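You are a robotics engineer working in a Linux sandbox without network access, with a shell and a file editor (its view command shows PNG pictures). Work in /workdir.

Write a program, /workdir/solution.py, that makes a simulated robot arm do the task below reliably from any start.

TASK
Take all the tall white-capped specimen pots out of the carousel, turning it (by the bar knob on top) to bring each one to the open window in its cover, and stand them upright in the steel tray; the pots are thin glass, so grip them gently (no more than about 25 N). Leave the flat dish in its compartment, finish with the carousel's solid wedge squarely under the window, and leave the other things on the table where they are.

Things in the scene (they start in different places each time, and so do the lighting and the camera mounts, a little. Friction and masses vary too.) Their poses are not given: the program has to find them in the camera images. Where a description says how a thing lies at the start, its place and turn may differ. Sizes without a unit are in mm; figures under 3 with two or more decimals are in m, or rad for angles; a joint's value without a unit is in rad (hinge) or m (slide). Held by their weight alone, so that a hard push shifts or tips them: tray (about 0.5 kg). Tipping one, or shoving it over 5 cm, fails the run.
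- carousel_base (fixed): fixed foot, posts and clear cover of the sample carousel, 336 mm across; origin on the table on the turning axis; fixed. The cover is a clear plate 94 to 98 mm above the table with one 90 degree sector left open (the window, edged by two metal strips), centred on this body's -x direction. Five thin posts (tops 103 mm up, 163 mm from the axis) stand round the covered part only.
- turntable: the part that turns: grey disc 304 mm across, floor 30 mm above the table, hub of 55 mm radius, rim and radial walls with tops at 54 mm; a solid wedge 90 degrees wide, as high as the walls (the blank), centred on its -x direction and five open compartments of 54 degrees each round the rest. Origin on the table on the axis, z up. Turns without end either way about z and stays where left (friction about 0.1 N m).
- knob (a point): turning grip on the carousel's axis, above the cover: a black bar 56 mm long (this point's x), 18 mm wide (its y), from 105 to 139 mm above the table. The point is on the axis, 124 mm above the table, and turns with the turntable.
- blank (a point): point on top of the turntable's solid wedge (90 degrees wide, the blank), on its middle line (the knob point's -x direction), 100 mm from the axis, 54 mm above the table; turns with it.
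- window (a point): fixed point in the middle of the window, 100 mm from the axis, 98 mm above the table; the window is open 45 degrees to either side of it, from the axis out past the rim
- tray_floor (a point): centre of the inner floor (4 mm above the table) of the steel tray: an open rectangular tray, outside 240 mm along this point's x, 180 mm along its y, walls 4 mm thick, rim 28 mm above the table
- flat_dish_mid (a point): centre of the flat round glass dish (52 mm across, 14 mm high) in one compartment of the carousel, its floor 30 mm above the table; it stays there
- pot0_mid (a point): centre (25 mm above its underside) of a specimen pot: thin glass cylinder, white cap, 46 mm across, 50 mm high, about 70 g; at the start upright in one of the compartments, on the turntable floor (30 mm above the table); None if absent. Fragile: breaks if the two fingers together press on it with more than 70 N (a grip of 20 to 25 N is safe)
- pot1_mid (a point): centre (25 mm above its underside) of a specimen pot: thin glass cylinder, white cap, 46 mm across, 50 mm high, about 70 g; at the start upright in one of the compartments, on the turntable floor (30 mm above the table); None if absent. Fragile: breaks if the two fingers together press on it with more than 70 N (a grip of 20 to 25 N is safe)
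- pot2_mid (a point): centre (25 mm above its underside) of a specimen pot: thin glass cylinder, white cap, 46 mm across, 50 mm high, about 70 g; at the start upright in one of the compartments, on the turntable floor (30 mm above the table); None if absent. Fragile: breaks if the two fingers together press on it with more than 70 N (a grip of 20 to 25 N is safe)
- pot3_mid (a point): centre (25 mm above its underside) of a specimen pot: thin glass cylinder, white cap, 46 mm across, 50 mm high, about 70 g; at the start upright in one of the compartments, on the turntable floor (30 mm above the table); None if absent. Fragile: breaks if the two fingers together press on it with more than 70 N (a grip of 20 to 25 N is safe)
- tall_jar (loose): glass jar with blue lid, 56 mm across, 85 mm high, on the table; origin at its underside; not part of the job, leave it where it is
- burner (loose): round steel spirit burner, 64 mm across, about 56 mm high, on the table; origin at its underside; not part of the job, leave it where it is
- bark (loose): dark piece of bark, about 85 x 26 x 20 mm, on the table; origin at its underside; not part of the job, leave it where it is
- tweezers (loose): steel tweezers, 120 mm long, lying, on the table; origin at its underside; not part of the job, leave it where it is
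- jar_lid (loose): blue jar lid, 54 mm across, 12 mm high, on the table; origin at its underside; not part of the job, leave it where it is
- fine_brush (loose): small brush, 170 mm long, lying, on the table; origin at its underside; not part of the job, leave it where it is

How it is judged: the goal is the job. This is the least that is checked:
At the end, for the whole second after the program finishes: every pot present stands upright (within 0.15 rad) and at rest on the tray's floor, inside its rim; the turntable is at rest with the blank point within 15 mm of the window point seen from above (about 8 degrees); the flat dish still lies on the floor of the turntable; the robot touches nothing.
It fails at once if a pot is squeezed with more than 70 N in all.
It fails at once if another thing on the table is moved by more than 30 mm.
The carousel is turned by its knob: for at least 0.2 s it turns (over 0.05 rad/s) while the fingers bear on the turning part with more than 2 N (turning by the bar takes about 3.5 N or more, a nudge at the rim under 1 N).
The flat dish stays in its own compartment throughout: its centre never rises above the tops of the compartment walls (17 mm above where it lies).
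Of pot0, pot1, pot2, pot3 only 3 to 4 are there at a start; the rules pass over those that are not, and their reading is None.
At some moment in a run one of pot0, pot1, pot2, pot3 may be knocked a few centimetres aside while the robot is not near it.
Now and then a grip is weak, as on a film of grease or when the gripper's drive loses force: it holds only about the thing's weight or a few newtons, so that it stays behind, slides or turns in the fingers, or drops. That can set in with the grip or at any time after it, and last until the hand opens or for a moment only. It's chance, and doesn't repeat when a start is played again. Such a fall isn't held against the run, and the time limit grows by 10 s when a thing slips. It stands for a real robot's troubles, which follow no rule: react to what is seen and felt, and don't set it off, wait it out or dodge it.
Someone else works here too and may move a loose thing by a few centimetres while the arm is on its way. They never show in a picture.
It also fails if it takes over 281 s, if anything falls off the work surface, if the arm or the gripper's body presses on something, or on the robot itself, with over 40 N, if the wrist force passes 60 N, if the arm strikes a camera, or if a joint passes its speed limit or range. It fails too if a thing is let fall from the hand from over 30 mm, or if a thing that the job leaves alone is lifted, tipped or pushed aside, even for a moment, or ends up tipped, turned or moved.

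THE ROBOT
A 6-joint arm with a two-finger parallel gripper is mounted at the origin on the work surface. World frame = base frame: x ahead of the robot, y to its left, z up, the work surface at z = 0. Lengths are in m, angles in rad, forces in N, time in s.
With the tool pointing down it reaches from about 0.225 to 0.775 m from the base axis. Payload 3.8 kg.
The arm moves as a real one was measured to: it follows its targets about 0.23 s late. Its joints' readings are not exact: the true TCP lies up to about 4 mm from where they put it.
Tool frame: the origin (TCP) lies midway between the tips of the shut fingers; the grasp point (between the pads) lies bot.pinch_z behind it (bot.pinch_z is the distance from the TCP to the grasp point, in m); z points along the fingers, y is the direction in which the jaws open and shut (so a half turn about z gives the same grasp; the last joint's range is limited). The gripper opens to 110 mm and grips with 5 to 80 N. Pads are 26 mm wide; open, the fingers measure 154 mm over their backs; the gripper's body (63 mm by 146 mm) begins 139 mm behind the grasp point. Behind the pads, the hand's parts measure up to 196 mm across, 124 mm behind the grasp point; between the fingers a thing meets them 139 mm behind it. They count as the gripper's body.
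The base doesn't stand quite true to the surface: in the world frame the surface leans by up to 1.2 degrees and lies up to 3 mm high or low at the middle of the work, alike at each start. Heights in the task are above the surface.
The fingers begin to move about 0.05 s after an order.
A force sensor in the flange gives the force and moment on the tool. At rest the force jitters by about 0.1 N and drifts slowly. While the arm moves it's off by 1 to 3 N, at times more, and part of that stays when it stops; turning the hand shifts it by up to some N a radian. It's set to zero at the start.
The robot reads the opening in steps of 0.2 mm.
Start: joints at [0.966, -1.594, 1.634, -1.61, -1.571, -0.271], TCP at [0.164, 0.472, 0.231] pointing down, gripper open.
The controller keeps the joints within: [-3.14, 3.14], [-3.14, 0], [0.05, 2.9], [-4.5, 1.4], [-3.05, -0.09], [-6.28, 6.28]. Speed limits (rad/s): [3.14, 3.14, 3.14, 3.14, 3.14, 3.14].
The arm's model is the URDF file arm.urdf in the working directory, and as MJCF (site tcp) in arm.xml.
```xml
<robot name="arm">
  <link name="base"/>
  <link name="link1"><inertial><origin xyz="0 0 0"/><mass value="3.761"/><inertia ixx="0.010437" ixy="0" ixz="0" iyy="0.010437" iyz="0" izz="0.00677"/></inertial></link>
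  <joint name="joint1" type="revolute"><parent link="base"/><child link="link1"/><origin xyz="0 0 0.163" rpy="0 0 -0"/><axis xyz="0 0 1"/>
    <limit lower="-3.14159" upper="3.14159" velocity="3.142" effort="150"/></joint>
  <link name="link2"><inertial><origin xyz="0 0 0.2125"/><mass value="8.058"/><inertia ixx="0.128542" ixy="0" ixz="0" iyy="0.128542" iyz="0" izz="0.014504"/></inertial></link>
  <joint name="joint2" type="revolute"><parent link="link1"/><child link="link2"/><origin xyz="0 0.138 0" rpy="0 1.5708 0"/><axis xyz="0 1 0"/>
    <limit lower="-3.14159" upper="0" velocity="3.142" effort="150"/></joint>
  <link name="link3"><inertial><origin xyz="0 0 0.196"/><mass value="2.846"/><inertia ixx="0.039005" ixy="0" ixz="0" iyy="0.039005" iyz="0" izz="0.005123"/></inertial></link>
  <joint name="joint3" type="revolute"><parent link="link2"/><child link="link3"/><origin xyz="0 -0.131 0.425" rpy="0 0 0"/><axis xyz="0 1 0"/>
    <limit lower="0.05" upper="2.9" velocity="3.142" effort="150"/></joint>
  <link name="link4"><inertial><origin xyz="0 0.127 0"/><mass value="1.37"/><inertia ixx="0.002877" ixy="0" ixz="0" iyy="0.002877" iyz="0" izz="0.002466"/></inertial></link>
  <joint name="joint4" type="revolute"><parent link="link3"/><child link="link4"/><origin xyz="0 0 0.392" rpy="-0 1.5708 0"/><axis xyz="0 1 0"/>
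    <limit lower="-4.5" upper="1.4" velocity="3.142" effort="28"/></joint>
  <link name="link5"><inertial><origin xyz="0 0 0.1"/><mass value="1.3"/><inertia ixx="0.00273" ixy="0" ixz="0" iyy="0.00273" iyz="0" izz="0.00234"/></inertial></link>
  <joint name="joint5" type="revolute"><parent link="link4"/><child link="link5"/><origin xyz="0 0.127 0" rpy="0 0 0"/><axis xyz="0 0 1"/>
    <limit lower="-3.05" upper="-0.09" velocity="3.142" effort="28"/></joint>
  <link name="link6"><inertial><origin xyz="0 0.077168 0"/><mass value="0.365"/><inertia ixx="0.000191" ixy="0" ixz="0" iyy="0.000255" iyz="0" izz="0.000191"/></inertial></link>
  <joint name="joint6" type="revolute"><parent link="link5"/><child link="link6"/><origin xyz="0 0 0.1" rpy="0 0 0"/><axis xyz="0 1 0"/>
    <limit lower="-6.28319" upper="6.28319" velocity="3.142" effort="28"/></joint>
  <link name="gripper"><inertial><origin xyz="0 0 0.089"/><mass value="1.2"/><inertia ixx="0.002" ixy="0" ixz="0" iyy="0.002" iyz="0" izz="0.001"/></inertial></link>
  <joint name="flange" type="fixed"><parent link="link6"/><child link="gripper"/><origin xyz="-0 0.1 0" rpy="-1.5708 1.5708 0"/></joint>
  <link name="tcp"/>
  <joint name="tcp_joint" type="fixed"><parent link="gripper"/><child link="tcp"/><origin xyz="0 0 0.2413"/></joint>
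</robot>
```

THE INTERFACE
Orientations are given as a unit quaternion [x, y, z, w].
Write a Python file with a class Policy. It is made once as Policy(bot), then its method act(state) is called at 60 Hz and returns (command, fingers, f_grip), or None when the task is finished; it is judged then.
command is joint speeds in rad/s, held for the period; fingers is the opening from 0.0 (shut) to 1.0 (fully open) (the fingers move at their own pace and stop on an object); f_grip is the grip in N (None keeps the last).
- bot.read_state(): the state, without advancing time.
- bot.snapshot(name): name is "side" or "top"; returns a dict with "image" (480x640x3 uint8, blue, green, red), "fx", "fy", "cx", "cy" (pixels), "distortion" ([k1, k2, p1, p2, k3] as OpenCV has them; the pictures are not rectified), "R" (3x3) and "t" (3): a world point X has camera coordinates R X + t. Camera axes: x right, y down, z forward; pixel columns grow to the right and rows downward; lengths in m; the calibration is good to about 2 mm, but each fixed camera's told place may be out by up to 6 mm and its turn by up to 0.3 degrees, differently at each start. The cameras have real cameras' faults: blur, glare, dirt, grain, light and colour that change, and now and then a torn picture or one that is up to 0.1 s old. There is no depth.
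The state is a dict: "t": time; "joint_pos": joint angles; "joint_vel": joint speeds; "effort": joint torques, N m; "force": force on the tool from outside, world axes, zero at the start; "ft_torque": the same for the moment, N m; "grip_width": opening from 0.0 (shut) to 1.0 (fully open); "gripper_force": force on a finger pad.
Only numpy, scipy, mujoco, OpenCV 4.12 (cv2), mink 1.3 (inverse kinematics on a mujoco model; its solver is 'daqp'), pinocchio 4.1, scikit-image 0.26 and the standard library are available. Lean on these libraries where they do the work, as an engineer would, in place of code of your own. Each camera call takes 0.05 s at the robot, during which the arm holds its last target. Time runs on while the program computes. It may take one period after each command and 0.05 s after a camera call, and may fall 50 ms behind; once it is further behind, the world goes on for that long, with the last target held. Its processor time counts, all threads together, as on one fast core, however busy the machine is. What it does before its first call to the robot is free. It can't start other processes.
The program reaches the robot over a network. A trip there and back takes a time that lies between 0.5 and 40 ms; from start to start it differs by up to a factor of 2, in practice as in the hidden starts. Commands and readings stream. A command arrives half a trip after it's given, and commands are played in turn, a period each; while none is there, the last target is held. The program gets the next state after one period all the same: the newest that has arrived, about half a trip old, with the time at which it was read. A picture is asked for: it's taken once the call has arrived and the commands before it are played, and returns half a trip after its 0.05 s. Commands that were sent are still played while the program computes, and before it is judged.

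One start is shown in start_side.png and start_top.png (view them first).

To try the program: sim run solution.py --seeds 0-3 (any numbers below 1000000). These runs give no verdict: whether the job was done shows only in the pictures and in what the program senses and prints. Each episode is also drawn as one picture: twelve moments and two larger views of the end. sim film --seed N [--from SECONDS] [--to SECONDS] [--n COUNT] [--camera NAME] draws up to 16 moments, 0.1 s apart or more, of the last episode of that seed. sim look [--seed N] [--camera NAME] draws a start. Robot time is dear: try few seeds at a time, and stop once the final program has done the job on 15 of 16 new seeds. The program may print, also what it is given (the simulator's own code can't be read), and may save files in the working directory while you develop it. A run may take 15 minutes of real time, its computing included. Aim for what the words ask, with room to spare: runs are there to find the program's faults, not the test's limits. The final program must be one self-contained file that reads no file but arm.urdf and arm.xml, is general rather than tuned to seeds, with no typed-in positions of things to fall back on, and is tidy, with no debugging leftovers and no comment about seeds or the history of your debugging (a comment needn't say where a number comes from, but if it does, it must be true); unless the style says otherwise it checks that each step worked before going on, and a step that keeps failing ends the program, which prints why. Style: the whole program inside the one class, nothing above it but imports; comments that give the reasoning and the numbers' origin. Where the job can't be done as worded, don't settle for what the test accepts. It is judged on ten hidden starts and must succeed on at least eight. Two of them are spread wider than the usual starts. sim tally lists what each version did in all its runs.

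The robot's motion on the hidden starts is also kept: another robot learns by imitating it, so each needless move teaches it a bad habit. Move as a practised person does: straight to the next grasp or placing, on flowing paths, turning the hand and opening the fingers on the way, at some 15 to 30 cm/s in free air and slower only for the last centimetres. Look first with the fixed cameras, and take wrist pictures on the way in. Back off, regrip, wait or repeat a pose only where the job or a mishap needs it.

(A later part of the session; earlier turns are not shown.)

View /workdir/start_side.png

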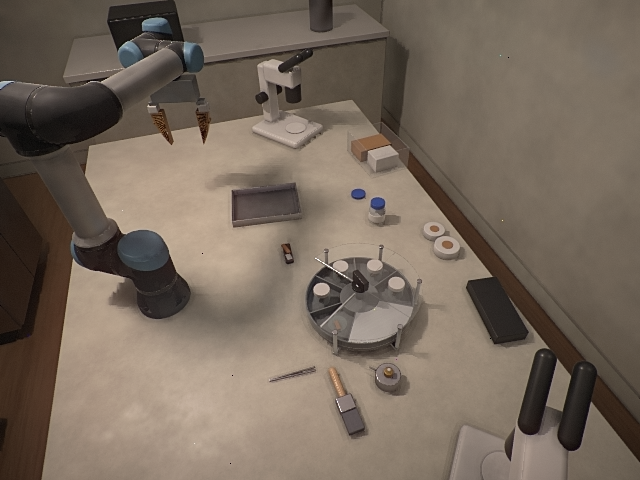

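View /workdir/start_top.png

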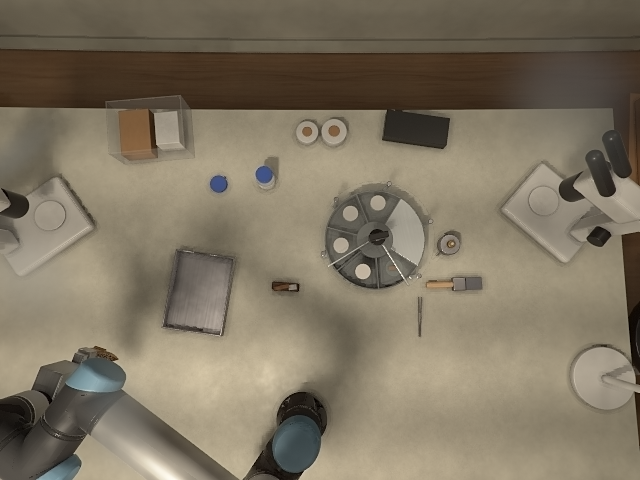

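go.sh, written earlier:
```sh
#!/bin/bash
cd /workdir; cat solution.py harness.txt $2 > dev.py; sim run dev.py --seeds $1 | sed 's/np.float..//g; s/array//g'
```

```bash
cd /workdir && cat -n solution.py | sed -n 1,420p
```

```bash
cd /workdir && cat -n solution.py | sed -n '421,$p'; cat go.sh off.py lib.py
```

```text
     1	import itertools
     2	
     3	import cv2
     4	import mink
     5	import mujoco
     6	import numpy as np
     7	from scipy.optimize import linear_sum_assignment
     8	from scipy.spatial.transform import Rotation
     9	from skimage.feature import peak_local_max
    10	
    11	
    12	class Policy:
    13	    """Unloads the specimen pots from the carousel into the tray and leaves the wedge under the window.
    14	
    15	    The job is one generator, job(), that act() advances by a control period. It sets self.pose
    16	    (TCP x, y, z, the hand's yaw, its tilt about the jaw axis), self.opening and self.grip.
    17	    All positions are in the frame of the work surface, so the task's heights apply as they are given.
    18	    Sizes of the things and of the gripper are the task's unless a comment says otherwise.
    19	    Picture scores are sums of saturating contrasts in log brightness, which makes them nearly independent
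    20	    of the lighting; their limits were set between what true and false matches scored in sample pictures.
    21	    """
    22	
    23	    DT = 1 / 60
    24	    # The surface in the base frame (dz/dx, dz/dy, z at the base), from touching it at four points.
    25	    # The task says that this is alike at each start.
    26	    SURFACE = (0.0040, 0.0190, 0.0013)
    27	    STROKE = 0.110
    28	    # Leaves 13 mm on either side of a pot and spans the knob's 59 mm diagonal, however that is turned.
    29	    OPEN = 0.072
    30	    # Grips: under the 25 N allowed, and a light one for making contact with something that cannot yield.
    31	    GRIP, LIGHT_GRIP = 16.0, 7.0
    32	    # Openings read while gripping (measured: the pads sink in a little).
    33	    POT_WIDTH, BAR_WIDTH = 0.0434, 0.0166
    34	    # Fingertips above a pot's underside: 4 mm over the walls of the compartments and of the tray alike.
    35	    HOLD = 0.028
    36	    TURNTABLE_FLOOR, TRAY_FLOOR, COVER = 0.030, 0.004, 0.098
    37	    # Middles of the compartments, counted from the middle of the wedge: 45 + 27 degrees, then every 54.
    38	    SLOTS = np.radians([72, 126, 180, 234, 288])
    39	    # In sample pictures caps scored 0.7 or more, empty compartments and the dish 0.6 or less.
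    40	    CAP_SEEN = 0.68
    41	
    42	    class Failure(Exception):
    43	        """A step that keeps failing; ends the program."""
    44	
    45	    def __init__(self, bot):
    46	        cv2.setNumThreads(1)
    47	        self.bot = bot
    48	        model = mujoco.MjModel.from_xml_path("arm.xml")
    49	        self.target, self.actual = mink.Configuration(model), mink.Configuration(model)
    50	        self.task = mink.FrameTask("tcp", "site", position_cost=1.0, orientation_cost=1.0)
    51	        slope_x, slope_y, height = self.SURFACE
    52	        self.lean = Rotation.from_rotvec([slope_y, -slope_x, 0]).as_matrix()
    53	        self.origin = np.array([0, 0, height])
    54	        self.opening, self.grip = self.STROKE, self.GRIP
    55	        # What is known of the scene; survey() fills it in.
    56	        self.axis = self.tray = self.tray_yaw = self.window = self.blank = None
    57	        self.pots = {}                   # compartment: (radius, bearing from the wedge) of its pot
    58	        self.placed = np.zeros((0, 2))   # pots standing in the tray
    59	        self.missed = set()              # compartments where a grasp has failed
    60	        self.shift = {}                  # camera: where it sees a thing minus where the hand finds it
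    61	        self.certainty = np.eye(2)       # information matrix of self.axis; the cameras' share is 1
    62	        self.script = self.job()
    63	
    64	    def act(self, state):
    65	        self.state = state
    66	        self.actual.update(state["joint_pos"])
    67	        frame = self.actual.get_transform_frame_to_world("tcp", "site").as_matrix()
    68	        x_axis = frame[:3, 0] @ self.lean
    69	        self.here = (frame[:3, 3] - self.origin) @ self.lean
    70	        self.heading = np.arctan2(x_axis[1], x_axis[0])
    71	        self.force = np.asarray(state["force"]) @ self.lean
    72	        self.width = state["grip_width"] * self.STROKE
    73	        try:
    74	            next(self.script)
    75	        except StopIteration:
    76	            return None
    77	        except self.Failure as why:
    78	            print(f"Stopped: {why}.")
    79	            return None
    80	        return self.joint_speeds(), self.opening / self.STROKE, self.grip
    81	
    82	    # ------------------------------------------------------------------ the job
    83	
    84	    def job(self):
    85	        self.target.update(self.state["joint_pos"])
    86	        self.pose = np.r_[self.here, self.heading, 0]
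    87	        self.lookout = self.pose.copy()
    88	        self.survey()
    89	        # A round is a pot or the last turn; twelve leave room for mishaps within the time limit.
    90	        for _ in range(12):
    91	            if self.pots:
    92	                yield from self.unload(self.next_pot())
    93	            elif (yield from self.shut_window()):
    94	                print(f"Done: {len(self.placed)} pots stand in the tray and the wedge is under the window.")
    95	                return
    96	        raise self.Failure("the job is not finished after twelve rounds")
    97	
    98	    def next_pot(self):
    99	        """The first pot of the order that needs the least turning, the last turn to the wedge included."""
   100	        def turning(order):
   101	            stops = [self.window - self.blank] + [self.pots[k][1] for k in order] + [0]
   102	            return abs(self.wrap(np.diff(stops))).sum()
   103	        return min(itertools.permutations(self.pots), key=turning)[0]
   104	
   105	    def pot_place(self, k):
   106	        radius, bearing = self.pots[k] + [0, self.blank]
   107	        return self.axis + radius * self.unit(bearing), bearing
   108	
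   109	    def unload(self, k):
   110	        """Brings the pot of compartment k to the window and takes it to the tray."""
   111	        level = self.TURNTABLE_FLOOR + self.HOLD
   112	
   113	        def in_reach(margin):
   114	            return self.finger_room(*self.pot_place(k), level) > margin
   115	
   116	        def approach():
   117	            # The jaws open along the rim, which keeps the fingers away from the knob.
   118	            xy, bearing = self.pot_place(k)
   119	            return self.hop(xy, level, self.nearest_yaw(bearing, xy), 0.140, 0.135)
   120	
   121	        path = None
   122	        if in_reach(0.012) or abs(self.wrap(self.pot_place(k)[1] - self.window)) < 0.03:
   123	            # No turn is needed. The pot may be knocked meanwhile, so look again on the way in.
   124	            self.opening, planned, path = self.OPEN, self.pot_place(k)[0], approach()
   125	            glance = np.flatnonzero(path[:, 2] > 0.150)[-1]
   126	            yield from self.follow(path[:glance])
   127	            self.track_carousel([self.picture("side")])
   128	            path = path[glance:] if np.linalg.norm(self.pot_place(k)[0] - planned) < 0.005 else None
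   129	        else:
   130	            yield from self.turn_to_window(self.pots[k][1])
   131	            self.track_carousel([self.picture("side")])
   132	        if not in_reach(0.005):
   133	            return
   134	        yield from self.follow(approach() if path is None else path)
   135	        xy, place = self.pose[:2], self.pots.pop(k)
   136	        if (yield from self.take_to_tray()):
   137	            return
   138	        print("The fingers have lost a pot; looking for it.")
   139	        if k not in self.missed and np.linalg.norm(self.pose[:2] - xy) < 0.04:
   140	            # It has most likely stayed in its compartment, which the side camera sees under the raised hand.
   141	            self.missed.add(k)
   142	            self.pots[k] = place
   143	            yield from self.line([*self.pose[:2], 0.170, *self.pose[3:]], 0.20)
   144	            yield from self.arrive(0.005)
   145	            if self.track_carousel([self.picture("side")])[k]:
   146	                return
   147	            del self.pots[k]
   148	        yield from self.rescue(self.here[:2])
   149	
   150	    def shut_window(self):
   151	        """Turns the wedge under the window; True if the pictures then show the whole job done."""
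   152	        def square():
   153	            return abs(self.wrap(self.window - self.blank)) < 0.07   # half of the 8 degrees allowed
   154	
   155	        if not square():
   156	            yield from self.turn_to_window(0.0)
   157	        top, side = self.pictures()
   158	        self.track_carousel([side])
   159	        # The hand lifts clear of the knob whatever the pictures show.
   160	        yield from self.line([*self.pose[:2], max(self.pose[2], 0.165), *self.pose[3:]], 0.20)
   161	        yield from self.arrive(0.010)
   162	        seen = np.maximum(self.track_tray(top), self.track_tray(side, moves=False))
   163	        if not seen.all():
   164	            print("A pot is no longer seen standing in the tray; looking for it.")
   165	            likely, self.placed = self.placed[seen.argmin()], np.delete(self.placed, seen.argmin(), 0)
   166	            yield from self.rescue(likely)
   167	            return False
   168	        return square()
   169	
   170	    # ------------------------------------------------------------------ the knob
   171	
   172	    def turn_to_window(self, bearing):
   173	        """Turns the carousel the short way until the given bearing (from the wedge) is mid-window."""
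   174	        angle = self.wrap(self.window - self.blank - bearing)
   175	        yaw = self.nearest_yaw(self.blank, self.axis, then=angle)
   176	        self.opening = self.OPEN
   177	        # Fingertips 8 mm above the bar's foot; they come down only when clear of its top (139 mm).
   178	        yield from self.follow(self.hop(self.axis, 0.113, yaw, 0.105, 0.147))
   179	        for _ in range(4):
   180	            yield from self.grip_knob()
   181	            start, rest = self.pose[3], yaw + angle - self.pose[3]
   182	            # 1.3 rad/s swings the pots with 0.02 g; 16 periods more let the lagging arm catch up.
   183	            for share in np.r_[self.ramp(abs(rest) / 1.3, 0.5), np.ones(16)]:
   184	                if not self.firm(self.BAR_WIDTH, 0.003):
   185	                    break
   186	                self.ride_knob(start + share * rest)
   187	                yield
   188	            else:
   189	                # The jaws stayed flat on the bar, so the turntable has turned as far as the hand.
   190	                self.blank += angle
   191	                yield from self.release()
   192	                return
   193	            print("The grip on the knob is weak; gripping again.")
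   194	            yield from self.release(0.4)
   195	        raise self.Failure("the knob cannot be gripped firmly")
   196	
   197	    def grip_knob(self):
   198	        """Closes lightly, lets the hand settle on the bar, and only then grips hard."""
   199	        yield from self.close(self.BAR_WIDTH, self.LIGHT_GRIP)
   200	        for _ in range(45):
   201	            self.ride_knob(self.pose[3])
   202	            if self.width < self.BAR_WIDTH + 0.002 and np.linalg.norm(self.here - self.pose[:3]) < 0.001:
   203	                break
   204	            yield
   205	        self.grip = self.GRIP
   206	        for _ in range(20):
   207	            if self.firm(self.BAR_WIDTH, 0.002):
   208	                break
   209	            yield
   210	
   211	    def ride_knob(self, yaw):
   212	        """Keeps the hand on the bar without side force, and learns from the bar where the axis is.
   213	
   214	        The cameras put the axis up to some 8 mm off. The gripped bar runs through it, so each reading is
   215	        an equation for the axis across the bar; as the bar turns, least squares fixes both coordinates.
   216	        """
   217	        # The side force is taken from the moment, which drifts far less than the force reading does.
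   218	        # Measured on the knob: a lever of 0.335 m, and 25 N per mm between the joints' TCP and the bar.
   219	        mx, my, _ = np.asarray(self.state["ft_torque"]) @ self.lean
   220	        push = np.array([-my, mx]) / 0.335
   221	        jaw = self.unit(self.heading + np.pi / 2)
   222	        # If only one finger touches, the bar lies off the middle by half of the spare opening.
   223	        spare = max(self.width - 0.018, 0) / 2 * np.tanh(push @ jaw / 4)
   224	        bar = self.here[:2] + push / 25000 + spare * jaw
   225	        if self.state["gripper_force"] > self.LIGHT_GRIP / 2:
   226	            self.certainty += 10 * np.outer(jaw, jaw)
   227	            self.move_axis(np.linalg.solve(self.certainty, 10 * jaw * (jaw @ (bar - self.axis))))
   228	        # Friction holds the hand where it is along the bar, so it has to circle the axis at that distance.
   229	        goal = self.axis + (bar - self.axis) @ self.unit(self.heading) * self.unit(yaw)
   230	        self.pose = np.r_[self.pose[:2] + 0.3 * (goal - self.pose[:2]), self.pose[2], yaw, 0]
   231	
   232	    def move_axis(self, by):
   233	        """Corrects the axis, and with it the cameras and all else that they have located."""
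   234	        self.axis, self.tray, self.placed = self.axis + by, self.tray + by, self.placed + by
   235	        self.shift = {name: shift - by for name, shift in self.shift.items()}
   236	
   237	    # ------------------------------------------------------------------ the pots
   238	
   239	    def grasp(self, size):
   240	        """Grips what is between the fingers; False if there is nothing."""
   241	        opening = self.opening
   242	        for _ in range(4):
   243	            yield from self.close(size, self.GRIP)
   244	            # While the grip builds up: a look at the tray, which the arm does not hide from here.
   245	            self.track_tray(self.picture("top"))
   246	            yield
   247	            if self.dropped():
   248	                return False
   249	            if self.firm(size, 0.008):
   250	                return True
   251	            print("The grip on the pot is weak; gripping again.")
   252	            yield from self.release(0.25, opening)
   253	        raise self.Failure("a pot cannot be gripped firmly")
   254	
   255	    def dropped(self):
   256	        """True once the fingers have closed past the pot; they then open at once, so as not to land on it."""
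   257	        if self.width < self.POT_WIDTH - 0.004:
   258	            self.opening = self.OPEN
   259	            return True
   260	        return False
   261	
   262	    def take_to_tray(self, clear=0.130):
   263	        """Grips the upright pot between the fingers and stands it in the tray; False if it is lost.
   264	
   265	        At the default height the pot's underside is level with the posts' tops as it starts sideways.
   266	        """
   267	        start, opening, level = self.pose.copy(), self.opening, self.TRAY_FLOOR + self.HOLD + 0.0005
   268	        for _ in range(4):
   269	            yield from self.arrive(0.006)
   270	            if not (yield from self.grasp(self.POT_WIDTH)):
   271	                return False
   272	            spot, yaw = self.choose_spot()
   273	            if np.linalg.norm(np.linspace(start[:2], spot, 40) - self.axis, axis=1).min() < 0.070:
   274	                clear = max(clear, 0.165)   # the way leads past the knob: lift the pot over it
   275	            path = self.hop(spot, level, yaw, clear, 0.125)
   276	            leave = np.argmax(np.linalg.norm(path[:, :2] - start[:2], axis=1) > 0.012)
   277	            if (yield from self.follow(path[:leave], lambda: not self.firm(self.POT_WIDTH, 0.008))):
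   278	                break
   279	            if self.dropped():
   280	                return False
   281	            print("The grip gave way in lifting; setting the pot back to grip it again.")
   282	            if not (yield from self.set_down(start, 0.10)):
   283	                return False
   284	            yield from self.release(0.25, opening)
   285	            yield from self.line(start, 0.10)
   286	        else:
   287	            raise self.Failure("the grip on a pot keeps giving way")
   288	        # The tray or a pot in it may have been moved while the arm was on its way: look once more,
   289	        # as late as the carried pot still passes over those in the tray (TCP at 82 mm).
   290	        glance = np.flatnonzero(path[:, 2] > 0.105)[-1]
   291	        if not (yield from self.follow(path[leave:glance], self.dropped)):
   292	            return False
   293	        self.track_tray(self.picture("side"))
   294	        rest = path[glance:]
   295	        if self.pot_room(spot, yaw) < 0.012:
   296	            spot, yaw = self.choose_spot(near=spot)
   297	            rest = self.hop(spot, level, yaw, 0.088, 0.088)
   298	        if not (yield from self.follow(rest, self.dropped)):
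   299	            return False
   300	        # A pot that has slid down in the fingers lands early; under a light grip it just slides back.
   301	        self.grip = self.LIGHT_GRIP
   302	        yield from self.arrive(0.002, self.dropped)
   303	        if self.dropped():
   304	            return False
   305	        self.placed = np.vstack([self.placed, spot])
   306	        yield from self.release()
   307	        # While the fingers open: a look at the carousel, which the arm does not hide from here.
   308	        self.track_carousel(self.pictures())
   309	        return True
   310	
   311	    def set_down(self, pose, speed):
   312	        """Lowers the held pot to the pose, or until it is felt to land; False if it is lost."""
   313	        self.grip = self.LIGHT_GRIP
   314	        before = self.force[2]
   315	
   316	        def stop():
   317	            return self.dropped() or self.force[2] - before > 7   # twice the reading's error in motion
   318	        yield from self.line(pose, speed, stop)
   319	        yield from self.arrive(0.0015, stop)
   320	        if stop():
   321	            self.pose = np.r_[self.pose[:2], max(self.pose[2], self.here[2]), self.pose[3:]]
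   322	        return not self.dropped()
   323	
   324	    def choose_spot(self, near=None):
   325	        """Place and yaw for the next pot in the tray: two rows of two, unless a pot is in the way."""
   326	        places = self.tray + self.grid(0.12, 0.005).reshape(-1, 2)
   327	        places = places[self.wall_gap(places) > 0.023]
   328	        too_far = np.maximum(np.linalg.norm(places, axis=-1) - 0.775, 0)
   329	        off_pattern = np.linalg.norm(abs(self.in_tray_frame(places)) - [0.060, 0.040], axis=-1)
   330	        # The far places are filled first; a change of plan goes to the nearest free one.
   331	        order = (-np.linalg.norm(places - self.axis, axis=-1) if near is None
   332	                 else 5 * np.linalg.norm(places - near, axis=-1))
   333	        options = []
   334	        for quarter in (0, np.pi / 2):
   335	            yaw = self.nearest_yaw(self.tray_yaw + quarter, self.tray)
   336	            room = self.pot_room(places, yaw)
   337	            merit = (np.minimum(room, 0.018) - 0.3 * too_far - 0.1 * off_pattern - 0.01 * order
   338	                     - 0.003 * abs(yaw - self.pose[3]))
   339	            best = merit.argmax()
   340	            options.append((merit[best], room[best], places[best], yaw))
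   341	        _, room, spot, yaw = max(options, key=lambda option: option[0])
   342	        if room < 0.004:
   343	            raise self.Failure("there is no room left in the tray")
   344	        return spot, yaw
   345	
   346	    # ------------------------------------------------------------------ a dropped pot
   347	
   348	    def rescue(self, likely):
   349	        """Finds a lost pot and works it, a step for each look, back into the tray or its compartment."""
   350	        waiting, tried = len(self.pots), []
   351	        for _ in range(8):
   352	            # From the start pose the arm hides nothing and casts the shadows of the first pictures.
   353	            xy, z, yaw = self.lookout[:2], self.lookout[2], self.lookout[3]
   354	            yield from self.follow(self.hop(xy, z, self.nearest_yaw(yaw, xy), 0.150, z - 0.020))
   355	            yield from self.arrive(0.002)
   356	            pics = self.pictures()
   357	            self.track_tray(pics[0])
   358	            self.track_carousel(pics)
   359	            if len(self.pots) > waiting:
   360	                return
   361	            found = self.find_stray(pics, likely, tried)
   362	            if found is None:
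   363	                continue
   364	            score, xy, floor, axis = found
   365	            upright = axis[2] == 1
   366	            # A pot that leans a little on the tray's wall can pass for upright, so one that close is set anew.
   367	            if upright and floor == self.TRAY_FLOOR and score > 0.5 and self.wall_gap(xy) > 0.028:
   368	                self.placed = np.vstack([self.placed, xy])
   369	                return
   370	            yaw, depth, self.opening, size = self.choose_hold(xy, floor, axis)
   371	            spot = None if upright else self.free_spot(pics[0], xy)
   372	            high = max(0.165, floor + 0.070)   # over the knob, or over a pot on the cover
   373	            yield from self.follow(self.hop(xy, floor + depth, yaw, high, high - 0.020))
   374	            yield from self.arrive(0.004)
   375	            if upright:
   376	                if (yield from self.take_to_tray(high)):
   377	                    return
   378	            elif (yield from self.grasp(size)):
   379	                yield from self.turn_over(spot, axis, depth, high)
   380	            likely = self.here[:2]
   381	            if np.linalg.norm(self.here - [*xy, floor + depth]) < 0.005:
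   382	                tried.append(xy)   # the hand has not moved on: its fingers found nothing there
   383	        raise self.Failure("a dropped pot could not be found or brought back")
   384	
   385	    def choose_hold(self, xy, floor, axis):
   386	        """Yaw, fingertip height above the floor, opening and expected width for taking up a dropped pot."""
   387	        along = np.arctan2(axis[1], axis[0])
   388	        if abs(axis[2]) == 1:
   389	            holds = [(yaw, self.HOLD, self.POT_WIDTH, 0) for yaw in np.radians(np.arange(0, 180, 15))]
   390	        elif axis[2]:
   391	            holds = [(along, self.HOLD + 0.004, self.POT_WIDTH, 0)]   # across it, above the tray's wall
   392	        else:
   393	            # Across a lying pot the fingers must reach below its middle. Where that is cramped, its flat
   394	            # ends can be gripped higher up, to move it to a free place first.
   395	            holds = [(along, 0.009, self.POT_WIDTH, 0.002), (along + np.pi / 2, self.HOLD, 0.048, 0)]
   396	        clutter = self.clutter_gap(self.first_pics[0])
   397	        options = []
   398	        for (yaw, depth, size, bonus), spare in itertools.product(holds, (0.029, 0.018)):
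   399	            room = self.finger_room(xy, yaw, floor + depth, size + spare)
   400	            # Shadows count as clutter too, so clutter only weighs against a hold and does not forbid it.
   401	            low = min(clutter(xy + self.footprint(yaw, size + spare, 0.02)).min(), 0.008) if depth < self.HOLD else 0.008
   402	            yaw = self.nearest_yaw(yaw, xy)
   403	            merit = min(room, 0.008) + low / 2 + bonus + 0.05 * spare - 0.0002 * abs(yaw - self.pose[3])
   404	            options.append((merit, room, yaw, depth, size + spare, size))
   405	        _, room, *hold = max(options)
   406	        if room < 0:
   407	            raise self.Failure("a dropped pot lies where the fingers cannot get at it")
   408	        return hold
   409	
   410	    def free_spot(self, top, xy):
   411	        """A bare place on the table for the pot now at xy, with room behind it for the tilted hand."""
   412	        u = self.unit(np.radians(np.arange(-66, 67, 3)))[:, None, None]
   413	        lanes = ((np.array([0.35, 0.39, 0.43])[:, None] + [0, 0.1, 0.2])[..., None] * u).reshape(-1, 3, 2)
   414	        # The straight ways there and on to the start pose must keep away from the base.
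   415	        for end in (xy, self.lookout[:2]):
   416	            lanes = lanes[np.linalg.norm(np.linspace(end, lanes[:, 0], 20), axis=-1).min(0) > 0.245]
   417	        now = np.where(np.linalg.norm(lanes - xy, axis=-1) < 0.09, 1, self.clutter_gap(top)(lanes))   # all but the pot
   418	        gaps = np.min([now, self.clutter_gap(self.first_pics[0])(lanes), -self.wall_gap(lanes),
   419	                       np.linalg.norm(lanes - self.axis, axis=-1) - 0.2], axis=(0, 2))
   420	        best = np.argmax(np.minimum(gaps, 0.08) - 0.03 * np.linalg.norm(lanes[:, 0] - xy, axis=1))
```

```text
   421	        if gaps[best] < 0.040:
   422	            raise self.Failure("there is no free place on the table to stand a toppled pot up")
   423	        return lanes[best, 0]
   424	
   425	    def turn_over(self, spot, axis, depth, high):
   426	        """Sets the held pot down at the spot a step nearer to upright.
   427	
   428	        The hand tilts by at most 65 degrees, which leaves its body 60 mm above the table. A lying pot is then
   429	        25 degrees off upright, well within its tipping angle of 43, and settles on its base when let go;
   430	        one that is upside down comes to lie. A pot held by its ends is only laid down.
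   431	        """
   432	        lengthwise = axis[:2] @ self.unit(self.pose[3])
   433	        if not axis[2] and abs(lengthwise) < 0.5:
   434	            if (yield from self.follow(self.hop(spot, depth + 0.008, self.nearest_yaw(self.pose[3], spot), high, 0.125),
   435	                                       self.dropped)):
   436	                yield from self.set_down(self.pose - [0, 0, 0.008, 0, 0], 0.02)
   437	                yield from self.release(0.3)
   438	            return
   439	        # The hand leans away from the base, where the wrist stays high and clear of the forearm.
   440	        outward, sign = np.arctan2(spot[1], spot[0]), -1 if lengthwise > 0 else 1
   441	        yaw = self.nearest_yaw(outward + (sign < 0) * np.pi, spot, period=2 * np.pi)
   442	        if not (yield from self.follow(self.hop(spot, 0.110, yaw, high, 0.125), self.dropped)):
   443	            return
   444	        tilt = min(np.arccos(axis[2]), np.radians(65))
   445	        back = np.r_[np.sin(tilt) * self.unit(outward), np.cos(tilt), 0, 0]
   446	        down = (np.r_[spot, self.centre_height(np.arccos(axis[2]) - tilt), yaw, sign * tilt]
   447	                - (self.centre_height(np.arccos(axis[2])) - depth) * back)
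   448	        if (yield from self.line(down + [0, 0, 0.012, 0, 0], 0.15, self.dropped)):
   449	            yield from self.arrive(0.002, self.dropped)
   450	            yield from self.set_down(down - [0, 0, 0.004, 0, 0], 0.012)
   451	            yield from self.release(0.6)
   452	        yield from self.line(self.pose + 0.06 * back + [0, 0, 0.02, 0, 0], 0.15)
   453	        yield from self.line([*self.pose[:2], 0.170, yaw, 0], 0.20)
   454	
   455	    @staticmethod
   456	    def centre_height(tilt):
   457	        """Height of the centre of a pot whose axis is that far from upright."""
   458	        return 0.025 * abs(np.cos(tilt)) + 0.023 * np.sin(tilt)
   459	
   460	    # ------------------------------------------------------------------ clearances
   461	
   462	    def in_tray_frame(self, xy):
   463	        return (xy - self.tray) @ self.unit(self.tray_yaw + np.array([0, np.pi / 2])).T
   464	
   465	    def wall_gap(self, xy):
   466	        """Distance to the tray's inner walls, negative outside them."""
   467	        return (np.array([0.116, 0.086]) - abs(self.in_tray_frame(xy))).min(-1)
   468	
   469	    def footprint(self, yaw, opening, height):
   470	        """Points, from the TCP, of what the fingers sweep in closing on a pot, at a height above their tips.
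   471	
   472	        The fingers taper; 5 mm at the tip and 22 mm some 80 mm up is a generous estimate of their thickness.
   473	        """
   474	        across = np.linspace(0.026, opening / 2 + 0.005 + 0.22 * height, 4)
   475	        points = np.array(list(itertools.product((-0.013, 0, 0.013), np.r_[across, -across])))
   476	        return points @ self.unit(yaw + np.array([0, np.pi / 2]))
   477	
   478	    def finger_room(self, xy, yaw, tips, opening=OPEN):
   479	        """Least gap between the fingers, their tips at the given height, and the carousel, tray and pots in it."""
   480	        def radius(p):
   481	            return np.linalg.norm(p - self.axis, axis=-1)
   482	
   483	        def cover(p):
   484	            x, y = np.moveaxis(p - self.axis, -1, 0)
   485	            inside_window = np.maximum(np.pi / 4 - abs(self.wrap(np.arctan2(y, x) - self.window)), -np.pi / 2)
   486	            return np.maximum(radius(p) - 0.170, radius(p) * np.sin(inside_window))
   487	
   488	        obstacles = [(0.139, lambda p: radius(p) - 0.030), (0.103, cover), (0.054, lambda p: radius(p) - 0.154),
   489	                     (0.028, lambda p: abs(self.wall_gap(p) + 0.002) - 0.003)]
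   490	        obstacles += [(0.054, lambda p, pot=pot: np.linalg.norm(p - pot, axis=-1) - 0.023) for pot in self.placed]
   491	        return np.min([gap(xy[..., None, :] + self.footprint(yaw, opening, top - tips)).min(-1)
   492	                       for top, gap in obstacles if top > tips], axis=0)
   493	
   494	    def pot_room(self, xy, yaw):
   495	        """Least gap round a pot set down in the tray; the fingers are allowed 6 mm closer than the glass."""
   496	        gaps = [self.wall_gap(xy) - 0.023, self.finger_room(xy, yaw, self.TRAY_FLOOR + self.HOLD) + 0.006]
   497	        return np.min(gaps + [np.linalg.norm(xy - pot, axis=-1) - 0.046 for pot in self.placed], axis=0)
   498	
   499	    # ------------------------------------------------------------------ motion
   500	
   501	    def joint_speeds(self):
   502	        """Speeds that take the arm's target to self.pose within the period."""
   503	        turn = self.lean @ Rotation.from_euler("xyz", [np.pi, self.pose[4], self.pose[3]]).as_matrix()
   504	        self.task.set_target(mink.SE3.from_rotation_and_translation(
   505	            mink.SO3.from_matrix(turn), self.lean @ self.pose[:3] + self.origin))
   506	        speeds = mink.solve_ik(self.target, [self.task], self.DT, "daqp", 1e-8)
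   507	        speeds /= max(1.0, abs(speeds).max() / 2.6)   # the joints' limit is 3.14 rad/s
   508	        self.target.integrate_inplace(speeds, self.DT)
   509	        return speeds
   510	
   511	    def nearest_yaw(self, yaw, xy, then=0.0, period=np.pi):
   512	        """The equivalent yaw nearest the present one that keeps joint 6 in range at xy, also after a turn."""
   513	        def base_joint(p):   # the wrist lies 0.134 m beside the plane of the arm (arm.xml)
   514	            return np.arctan2(p[1], p[0]) - np.arcsin(0.134 / np.linalg.norm(p))
   515	        turns = self.wrap(yaw - self.pose[3], period) + period * np.arange(-2, 3)
   516	        wrist = self.target.q[5] + base_joint(xy) - base_joint(self.pose[:2]) - turns
   517	        return self.pose[3] + min(turns[np.maximum(abs(wrist), abs(wrist - then)) < 5.7], key=abs)
   518	
   519	    def ramp(self, seconds, ease=0.35):
   520	        """Shares of a move, a period apart: a steady speed with smooth ends, lasting seconds + ease."""
   521	        speed = np.convolve(np.ones(max(1, round(seconds / self.DT))), np.hanning(round(ease / self.DT) + 2)[1:-1])
   522	        return np.cumsum(speed) / speed.sum()
   523	
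   524	    def hop(self, xy, z, yaw, clear_out, clear_in):
   525	        """Poses of one flowing arch, made of a rise, a crossing, a fall and a slow last 8 mm that overlap.
   526	
   527	        The hand leaves its place (by 3 mm) only above clear_out, and is over the goal before it
   528	        sinks below clear_in.
   529	        """
   530	        start, top = self.pose, max(clear_out, clear_in) + 0.020
   531	        across = np.r_[xy, min(top, start[2]), yaw, 0] - start
   532	        up, down, up_axis = max(top - start[2], 0), top - z, np.eye(5)[2]
   533	        slow = min(down, 0.008)
   534	        rise, fall, creep = self.ramp(up / 0.22), self.ramp((down - slow) / 0.20, 0.4), self.ramp(slow / 0.03, 0.2)
   535	        cross = self.ramp(max(np.linalg.norm(across[:3]) / 0.29, abs(across[3]) / 1.8), 0.5)
   536	        sweep = cross * (np.linalg.norm(across[:2]) + 0.05 * abs(across[3]))   # the fingers are 50 mm off the axis
   537	        t_cross = max(0, np.searchsorted(start[2] + up * rise, clear_out) - np.searchsorted(sweep, 0.003))
   538	        t_over = t_cross + np.searchsorted(sweep, sweep[-1] - 0.003)
   539	        t_fall = max(0, t_over - np.searchsorted(down * fall, top - clear_in))
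   540	        parts = [(0, rise, up * up_axis), (t_cross, cross, across), (t_fall, fall, (slow - down) * up_axis),
   541	                 (t_fall + len(fall) - 16, creep, -slow * up_axis)]
   542	        ticks = np.arange(max(t + len(shares) for t, shares, _ in parts))
   543	        return start + sum(np.outer(np.interp(ticks - t, np.arange(len(shares)), shares, left=0), move)
   544	                           for t, shares, move in parts)
   545	
   546	    def line(self, pose, speed, until=None):
   547	        move = pose - self.pose
   548	        seconds = max(np.linalg.norm(move[:3]) / speed, abs(move[4]) / 0.7)   # tilting swings the whole arm
   549	        return (yield from self.follow(self.pose + np.outer(self.ramp(seconds), move), until))
   550	
   551	    def follow(self, path, until=None):
   552	        """Plays the poses; False if cut short by until()."""
   553	        for pose in path:
   554	            if until and until():
   555	                return False
   556	            self.pose = pose
   557	            yield
   558	        return True
   559	
   560	    def arrive(self, within, until=None):
   561	        """Waits for the lagging arm, for at most three times its lag."""
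   562	        for _ in range(42):
   563	            if np.linalg.norm(self.here - self.pose[:3]) < within or (until and until()):
   564	                return
   565	            yield
   566	
   567	    def wait(self, seconds):
   568	        for _ in range(round(seconds / self.DT)):
   569	            yield
   570	
   571	    def close(self, size, force):
   572	        """Shuts the fingers on a thing of the given width, at 80 mm/s when near it: left alone they strike it.
   573	
   574	        The order ends 9 mm inside the thing. That gives the full force, and keeps the fingers
   575	        from shutting above a pot that slips out.
   576	        """
   577	        self.grip = force
   578	        while self.opening > size - 0.009:
   579	            self.opening -= (0.20 if self.opening > size + 0.018 else 0.08) * self.DT
   580	            yield
   581	        yield from self.wait(0.05)
   582	
   583	    def firm(self, size, slack):
   584	        return self.state["gripper_force"] > 0.6 * self.GRIP and abs(self.width - size) < slack
   585	
   586	    def release(self, seconds=0.05, opening=OPEN):
   587	        """Opens the fingers. They answer sooner than the arm does, so the next move need hardly wait."""
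   588	        self.opening = opening
   589	        yield from self.wait(seconds)
   590	
   591	    # ------------------------------------------------------------------ pictures
   592	
   593	    @staticmethod
   594	    def unit(angle):
   595	        return np.stack([np.cos(angle), np.sin(angle)], -1)
   596	
   597	    @staticmethod
   598	    def wrap(angle, period=2 * np.pi):
   599	        return (angle + period / 2) % period - period / 2
   600	
   601	    @staticmethod
   602	    def grid(half, step):
   603	        """The xy offsets of the pixels of a plan()."""
   604	        a = np.arange(-round(half / step), round(half / step) + 1) * step
   605	        return np.stack(np.meshgrid(a, a), -1)
   606	
   607	    @staticmethod
   608	    def peak(score, places, share=0.85):
   609	        """Centroid of the top of a score map, which is finer than its pixels."""
   610	        weight = np.maximum(score.ravel() - score.max() + (1 - share) * abs(score.max()), 0) + 1e-12
   611	        return weight @ places.reshape(-1, 2) / weight.sum()
   612	
   613	    def picture(self, name):
   614	        """A snapshot with its log brightness, calibrated to the surface's frame."""
   615	        pic = dict(self.bot.snapshot(name), name=name)
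   616	        pic["grey"] = cv2.log(cv2.transform(pic["image"].astype(np.float32), np.full((1, 3), 1 / 3)) + 10)
   617	        pic["R"], pic["t"] = pic["R"] @ self.lean, pic["R"] @ self.origin + pic["t"]
   618	        return pic
   619	
   620	    def pictures(self):
   621	        return [self.picture("top"), self.picture("side")]
   622	
   623	    def plan(self, pic, centre, z, half, step, key="grey"):
   624	        """The picture projected onto the level plane at height z, where things that high have their true shape."""
   625	        n = round(half / step)
   626	        corner = centre + self.shift[pic["name"]] - n * step
   627	        to_camera = np.column_stack([pic["R"][:, :2] * step, pic["R"] @ [*corner, z] + pic["t"]])
   628	        lens = np.array([[pic["fx"], 0, pic["cx"]], [0, pic["fy"], pic["cy"]], [0, 0, 1]])
   629	        maps = cv2.initUndistortRectifyMap(lens, np.asarray(pic["distortion"]), np.linalg.inv(to_camera), np.eye(3),
   630	                                           (2 * n + 1, 2 * n + 1), cv2.CV_32FC1)
   631	        return cv2.remap(pic[key], *maps, cv2.INTER_CUBIC, borderMode=cv2.BORDER_REPLICATE)
   632	
   633	    @staticmethod
   634	    def sample(view, step, offsets):
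   635	        """Values of a plan at an (n, m, 2) array of offsets from its centre."""
   636	        pixels = (offsets / step + len(view) // 2).astype(np.float32)
   637	        return cv2.remap(view, pixels, None, cv2.INTER_LINEAR, borderMode=cv2.BORDER_REPLICATE)
   638	
   639	    def sampler(self, pic, centre, z, half):
   640	        view = self.plan(pic, centre, z, half, 0.0015)
   641	        return lambda offsets: self.sample(view, 0.0015, offsets)
   642	
   643	    def edges(self, pic, centre, z, half, step=0.002, soft=0.02):
   644	        """Gradients of a plan, scaled to nearly unit length where they exceed soft (log brightness per mm)."""
   645	        view = cv2.GaussianBlur(self.plan(pic, centre, z, half, step), (0, 0), 0.75)
   646	        gx, gy = (cv2.Sobel(view, -1, *order, scale=0.001 / (8 * step)) for order in ((1, 0), (0, 1)))
   647	        size = cv2.magnitude(gx, gy) + soft
   648	        return cv2.merge([gx / size, gy / size])
   649	
   650	    def ring(self, radius, step, harmonic):
   651	        """Filter kernels along a circle: cosine and sine of a multiple of its normal's direction."""
   652	        g = self.grid(radius + 0.006, step)
   653	        weight = np.exp(-0.5 * ((np.linalg.norm(g, axis=-1) - radius) / 0.0018) ** 2)
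   654	        angle = harmonic * np.arctan2(g[..., 1], g[..., 0])
   655	        return weight * np.cos(angle) / weight.sum(), weight * np.sin(angle) / weight.sum()
   656	
   657	    def disc_map(self, pic, centre, z, half, step=0.002, radius=0.023, soft=0.02):
   658	        """How well a bright disc (by default a cap) fits at each place; negative for a dark one."""
   659	        gx, gy = cv2.split(self.edges(pic, centre, z, half, step, soft))
   660	        cos, sin = self.ring(radius, step, 1)
   661	        return -cv2.filter2D(gx, -1, cos) - cv2.filter2D(gy, -1, sin)
   662	
   663	    def circle_map(self, pic, centre, z, half):
< truncated lines 244-395 >
...e(-1, 2)[score.argmax()], np.radians(yaw), score.max()
   816	        return best
   817	
   818	    def fit_tray(self, pics):
   819	        """Refines the pose on the rim's thin highlight, since the rough one may have caught the tray's shadow."""
   820	        offsets, fits = np.arange(-0.033, 0.033, 0.0015), []
   821	        samplers = [self.sampler(p, self.tray, 0.028, 0.185) for p in pics]
   822	        for yaw in self.tray_yaw + np.radians(np.arange(-6, 6.1, 1.5)):
   823	            total, centre = 0, self.tray
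   824	            for angle, out, along in ((yaw, 0.118, 0.085), (yaw + np.pi / 2, 0.088, 0.115)):
   825	                u, score = self.unit(angle), 0
   826	                line = np.linspace(-along, along, 30)[:, None] * self.unit(angle + np.pi / 2)
   827	                for at, side in itertools.product(samplers, (-1, 1)):
   828	                    p = (offsets[:, None, None] + side * out) * u + line
   829	                    on, outer, inner = at(p), at(p + side * 0.004 * u), at(p - side * 0.004 * u)
   830	                    score = score + (np.tanh(np.maximum(on - np.maximum(outer, inner), 0) / 0.08)
   831	                                     + 0.5 * np.tanh(np.maximum(on - inner, 0) / 0.15)).mean(1)
   832	                total, centre = total + score.max(), centre + offsets[score.argmax()] * u
   833	            fits.append((total, centre, yaw))
   834	        _, self.tray, self.tray_yaw = max(fits, key=lambda fit: fit[0])
   835	
   836	    def track_tray(self, pic, moves=True):
   837	        """Follows the tray and the pots in it, if moves; returns how clearly each pot's cap is seen."""
   838	        rim = self.rims[pic["name"]]
   839	        match = cv2.matchTemplate(self.edges(pic, self.tray, 0.028, 0.21), rim, cv2.TM_CCORR) / (rim ** 2).sum()
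   840	        moved = self.peak(match, self.grid(0.06, 0.002), 0.9)
   841	        if moves and match.max() > 0.35 and np.linalg.norm(moved) > 0.004:
   842	            self.tray, self.placed = self.tray + moved, self.placed + moved
   843	        seen = np.zeros(len(self.placed))
   844	        if not len(seen):
   845	            return seen
   846	        places = self.tray + self.grid(0.15, 0.002)
   847	        score = np.maximum(self.disc_map(pic, self.tray, 0.052, 0.15), self.circle_map(pic, self.tray, 0.052, 0.15))
   848	        peaks = tuple(peak_local_max(score * (self.wall_gap(places) > 0.014), 8, threshold_abs=0.3).T)
   849	        places, score = places[peaks], score[peaks]
   850	        # A faint cap confirms that a pot is where it was; it takes a clear one to believe that it has moved.
   851	        # The side camera, up to 10 mm out here and looking past the fingers, is believed only for big moves.
   852	        same, clear, notice = (0.008, 0.40, 0.0) if pic["name"] == "top" else (0.012, 0.55, 0.015)
   853	        apart = np.linalg.norm(self.placed[:, None] - places, axis=-1)
   854	        gain = np.where(apart < same, score, (apart < 0.075) * (score - clear)).clip(0)
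   855	        for i, j in zip(*linear_sum_assignment(gain, maximize=True)):
   856	            if gain[i, j] > 0:
   857	                seen[i] = score[j]
   858	                if moves and apart[i, j] > notice:
   859	                    self.placed[i] = places[j]
   860	        return seen
   861	
   862	    # ------------------------------------------------------------------ finding a dropped pot
   863	
   864	    def find_stray(self, pics, likely, tried):
   865	        """(score, xy, floor height, axis towards the cap) of the pot that is out of place, or None.
   866	
   867	        Tiles in which both cameras show a change since the start are searched, outwards from the likely
   868	        place. Pots scored 0.6 or more and other things about 0.5 or less.
   869	        """
   870	        def bias(places):
   871	            nearness = 0.15 * np.exp(-np.linalg.norm(places - likely, axis=-1) / 0.1)
   872	            return nearness - 0.3 * sum(np.linalg.norm(places - xy, axis=-1) < 0.015 for xy in tried)
   873	
   874	        def belief(fit):
   875	            return fit[0] + bias(fit[1])
   876	
   877	        self.mark_changes(pics)
   878	        fits, half = [], 0.080
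   879	        tiles = sorted(self.grid(8 * half, 2 * half).reshape(-1, 2), key=np.linalg.norm)
   880	        for centre, floor in itertools.product(likely + tiles, (0.0, self.TURNTABLE_FLOOR, 0.054, self.COVER)):
   881	            free = self.can_rest(centre + self.grid(half, 0.008), floor)
   882	            changed = np.prod([self.plan(p, centre, floor + 0.025, half, 0.008, "fresh") for p in pics], 0)
   883	            if (free * changed).max() > 0.3:
   884	                fits.append(self.fit_pot(pics, centre, floor, half, 20, bias))
   885	                if belief(fits[-1]) > 0.72:
   886	                    break
   887	        if not fits:
   888	            return None
   889	        fits = [self.fit_pot(pics, xy, floor, 0.020, 9, bias) for _, xy, floor, _ in sorted(fits, key=belief)[-3:]]
   890	        _, xy, floor, _ = max(fits, key=belief)
   891	        # A toppled pot may still be rolling: it must be found at the same place in new pictures.
   892	        pics = self.pictures()
   893	        self.mark_changes(pics)
   894	        score, again, _, axis = fit = self.fit_pot(pics, xy, floor, 0.020, 9, bias)
   895	        if belief(fit) < 0.52 or np.linalg.norm(again - xy) > 0.007:
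   896	            return None
   897	        return score, again, self.TRAY_FLOOR if self.wall_gap(again) > 0 else floor, axis
   898	
   899	    def can_rest(self, places, floor):
   900	        """Where a pot's centre can be over the table or tray, a compartment, the hub or wedge, or the cover."""
   901	        x, y = np.moveaxis(places - self.axis, -1, 0)
   902	        radius, bearing, reach = np.hypot(x, y), np.arctan2(y, x), np.linalg.norm(places, axis=-1)
   903	        in_window = abs(self.wrap(bearing - self.window)) < np.pi / 4
   904	        if floor == 0:
   905	            return (radius > 0.170) & (abs(self.wall_gap(places) + 0.002) > 0.012) & (reach > 0.25) & (reach < 0.78)
   906	        if floor == self.COVER:
   907	            return (radius > 0.040) & (radius < 0.168) & ~in_window
   908	        in_slot = (abs(self.wrap(bearing[..., None] - self.blank - self.SLOTS)).min(-1) < 0.3) & (radius > 0.072)
   909	        return in_window & (radius > 0.040) & (radius < 0.135) & (in_slot == (floor == self.TURNTABLE_FLOOR))
   910	
   911	    def mark_changes(self, pics):
   912	        """Adds to each picture where it differs from the first one, leaving out the knob and the known pots."""
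   913	        known = [[*xy, 0.050] for xy in self.placed] + [[*self.pot_place(k)[0], 0.076] for k in self.pots]
   914	        known += [[*self.axis, 0.105], [*self.axis, 0.130]]
   915	        for pic, first in zip(pics, self.first_pics):
   916	            change = pic["grey"] - first["grey"]
   917	            change = abs(cv2.GaussianBlur(change, (0, 0), 1) - cv2.GaussianBlur(change, (0, 0), 10))
   918	            pic["fresh"] = np.tanh(cv2.GaussianBlur(cv2.dilate(change, np.ones((7, 7))), (0, 0), 2) / 0.04) ** 2
   919	            for point in known:
   920	                x, y, z = pic["R"] @ (np.r_[self.shift[pic["name"]], 0] + point) + pic["t"]
   921	                pixel = round(pic["cx"] + pic["fx"] * x / z), round(pic["cy"] + pic["fy"] * y / z)
   922	                cv2.circle(pic["fresh"], pixel, round(pic["fx"] * 0.028 / z), 0, -1)
   923	
   924	    def fit_pot(self, pics, xy, floor, half, degrees, bias):
   925	        """The pot near xy that best explains both pictures: on either end, lying, or leaning on something."""
   926	        places = xy + self.grid(half, 0.002)
   927	        prior = bias(places) - ~self.can_rest(places, floor)
   928	        centre, n = np.r_[xy, floor + 0.024], 35   # seen slantwise, a pot spans up to 35 pixels from its centre
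   929	        views = [self.pot_evidence(p, centre, half + n * 0.002) for p in pics]
   930	        axes = [np.array([0.0, 0, 1]), np.array([0.0, 0, -1])]
   931	        axes += [np.r_[self.unit(a), 0] for a in np.radians(np.arange(0, 360, degrees))]
   932	        axes += [np.r_[self.unit(a), 1] / np.sqrt(2) for a in np.radians(np.arange(0, 360, 2 * degrees))]
   933	        fits = []
   934	        for axis in axes:
   935	            scores = []
   936	            for pic, (edges, lines, brown, fresh) in zip(pics, views):
   937	                points, inward, specimen, hidden = self.pot_outline(pic, centre, axis)
   938	                pixels = np.round(np.vstack([points, specimen]) / 0.002 + n).clip(0, 2 * n).astype(int)
   939	                col, row = pixels[:-1].T
   940	                on_lines, on_cap = np.zeros((2, 2 * n + 1, 2 * n + 1, 2), np.float32)
   941	                np.add.at(on_lines, (row, col), self.unit(2 * inward) * np.repeat([0.5, 0.25, 0.25], 32)[:, None] / 32)
   942	                np.add.at(on_cap, (row[:32], col[:32]), self.unit(inward[:32]) / 32)
   943	                # A cap is mostly brighter than what is round it, but darker than a glaring tray.
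   944	                contrast = cv2.matchTemplate(edges, on_cap, cv2.TM_CCORR)
   945	                outline = cv2.matchTemplate(lines, on_lines, cv2.TM_CCORR) + 0.25 * np.maximum(contrast, -0.5 * contrast)
   946	                there = tuple(slice(k, k + len(places)) for k in pixels[-1, ::-1])
   947	                blot = outline - brown[there].clip(0) if hidden else brown[there].clip(-0.3) * fresh[there]
   948	                scores.append(outline + 0.3 * blot)
   949	            # Away from the carousel the cameras disagree by some millimetres; the top one sets the place.
   950	            top, side = scores[0], cv2.dilate(scores[1], np.ones((5, 5)))
   951	            score = (top + side) / 4 + np.minimum(top, side) / 2 - 0.05 * (0 < axis[2] < 1)   # leaning is rare
   952	            best = np.unravel_index((score + prior).argmax(), score.shape)
   953	            fits.append((score[best] + prior[best], score[best], places[best], floor, axis))
   954	        return max(fits, key=lambda fit: fit[0])[1:]
   955	
   956	    def pot_evidence(self, pic, centre, half):
   957	        """Plans round centre: new edges, the same without their sign, compact dark brown blots, and change."""
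   958	        gx, gy = cv2.split(self.edges(pic, centre[:2], centre[2], half, soft=0.005))
   959	        fresh, colour = (self.plan(pic, centre[:2], centre[2], half, 0.002, key) for key in ("fresh", "image"))
   960	        blue, green, red = cv2.split(np.log(colour.astype(np.float32) + 10))
   961	        brown = cv2.GaussianBlur(1.5 * red - 1.25 * (blue + green), (0, 0), 1.5)
   962	        circle = np.round(9 * self.unit(np.arange(12) * np.pi / 6)).astype(int)
   963	        around = np.sort([np.roll(brown, k, (0, 1)) for k in circle], 0)[-3]
   964	        return (cv2.merge([fresh * gx, fresh * gy]), cv2.merge([fresh * (gx * gx - gy * gy), fresh * 2 * gx * gy]),
   965	                np.tanh((brown - around) / 0.35), fresh)
   966	
   967	    def pot_outline(self, pic, centre, axis):
   968	        """How a pot shows in the plan through its centre: points and inward directions of the outlines of its
   969	        cap, the cap's nearer face and its glass; where its specimen is; and whether the cap hides that.
   970	
   971	        In the pictures the cap is 12 mm deep and the specimen lies some 10 mm from the base.
   972	        """
   973	        ray = centre + np.r_[self.shift[pic["name"]], 0] + pic["R"].T @ pic["t"]
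   974	        lift = self.centre_height(np.arccos(axis[2])) - 0.024   # leaning raises the centre
   975	
   976	        def project(offsets):
   977	            return offsets[..., :2] - (offsets[..., 2:] + lift) * ray[:2] / ray[2]
   978	
   979	        def outline(*circles):
   980	            hull = cv2.convexHull(np.vstack(circles).astype(np.float32))[:, 0]
   981	            loop = np.vstack([hull, hull[:1]])
   982	            length = np.r_[0, np.cumsum(np.linalg.norm(np.diff(loop, axis=0), axis=1))]
   983	            even = np.column_stack([np.interp(np.arange(32) * length[-1] / 32, length, c) for c in loop.T])
   984	            dx, dy = (np.roll(even, -1, 0) - np.roll(even, 1, 0)).T
   985	            return even.astype(np.float32), np.arctan2(dx, -dy)
   986	
   987	        circle = 0.0225 * self.unit(np.radians(np.arange(0, 360, 10))) @ np.linalg.svd(axis[None])[2][1:]
   988	        lid, skirt, base = (project(circle + height * axis) for height in (0.025, 0.013, -0.025))
   989	        facing, specimen = axis @ ray < 0, project(-0.015 * axis)
   990	        parts = outline(lid, skirt), outline(lid if facing else skirt), outline(skirt, base)
   991	        hidden = facing and cv2.pointPolygonTest(parts[0][0], tuple(specimen), True) > -0.002
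   992	        points, inward = (np.concatenate(part) for part in zip(*parts))
   993	        return points, inward, specimen, hidden
#!/bin/bash
cd /workdir; cat solution.py harness.txt $2 > dev.py; sim run dev.py --seeds $1 | sed 's/np.float..//g; s/array//g'
from lib import *
from v0 import D
T=[];A=[]
for n,d in enumerate(D):
  r=[]
  for f in (1,0):
    class B:
        def snapshot(s,n): return d[n][f]
    s=solution.Policy(B())
    try: s.survey()
    except s.Failure: print('FAIL',n,f); s.first_pics=s.pictures()
    r.append(np.r_[s.axis*1e3,s.tray*1e3,np.degrees([s.window,s.blank]),len(s.pots)])
  P=s.first_pics; c=s.find_caps(P)[:,0]
  A.append([s.find_axis(P[0])[1],s.find_tray(P[0])[2],s.find_window(P)[1],s.find_blank(P)[1],c[c>.68].min(),-c[c<.68].max(),*-abs(r[0]-r[1]),*r[0][:5],*-r[0][:5]])
  im=cv2.normalize(s.plan(P[0],s.axis,.09,.18,.0018,'image'),None,0,255,cv2.NORM_MINMAX); f=lambda p:tuple((np.array(p)/.0018+100).round().astype(int))
  cv2.line(im,f(.06*s.unit(s.blank)),f(.14*s.unit(s.blank)),(0,255,0))
  for a in(-1,1): cv2.circle(im,f(.172*s.unit(s.window+a*.8)),2,(255,0,0),-1)
  for k in s.pots: cv2.circle(im,f(s.pot_place(k)[0]-s.axis),2,(0,0,255),-1)
  i2=cv2.normalize(s.plan(P[0],s.tray,.028,.18,.0036,'image'),None,0,255,cv2.NORM_MINMAX)
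  for a in(-1,1):
      for b in(-1,1): cv2.circle(i2,tuple(((a*.12*s.unit(s.tray_yaw)+b*.09*s.unit(s.tray_yaw+np.pi/2))/.0036+50).round().astype(int)),1,(0,0,255),-1)
  T.append(np.hstack([im,np.vstack([i2,i2[:100]*0])]))
print(np.sort(A,0)[:3])
cv2.imwrite('/tmp/a.png',np.vstack([np.hstack(T[i:i+6]) for i in range(0,len(T),6)]))
import pickle,glob,cv2,numpy as np,importlib.util,sys
from plot import load
import solution
np.set_printoptions(precision=3,suppress=True,linewidth=200)
def pics(d):
    out=[]
    for f in sorted(glob.glob(glob.glob(f'runs/*{d}*')[0]+'/p*.pkl')):
        p=pickle.load(open(f,'rb')); p['grey']=cv2.log(cv2.transform(p['image'].astype(np.float32),np.full((1,3),1/3))+10); out.append(p)
    return out
S=solution.Policy(None)
def at(p):
    vars(S).update(p['vars']); return S
```

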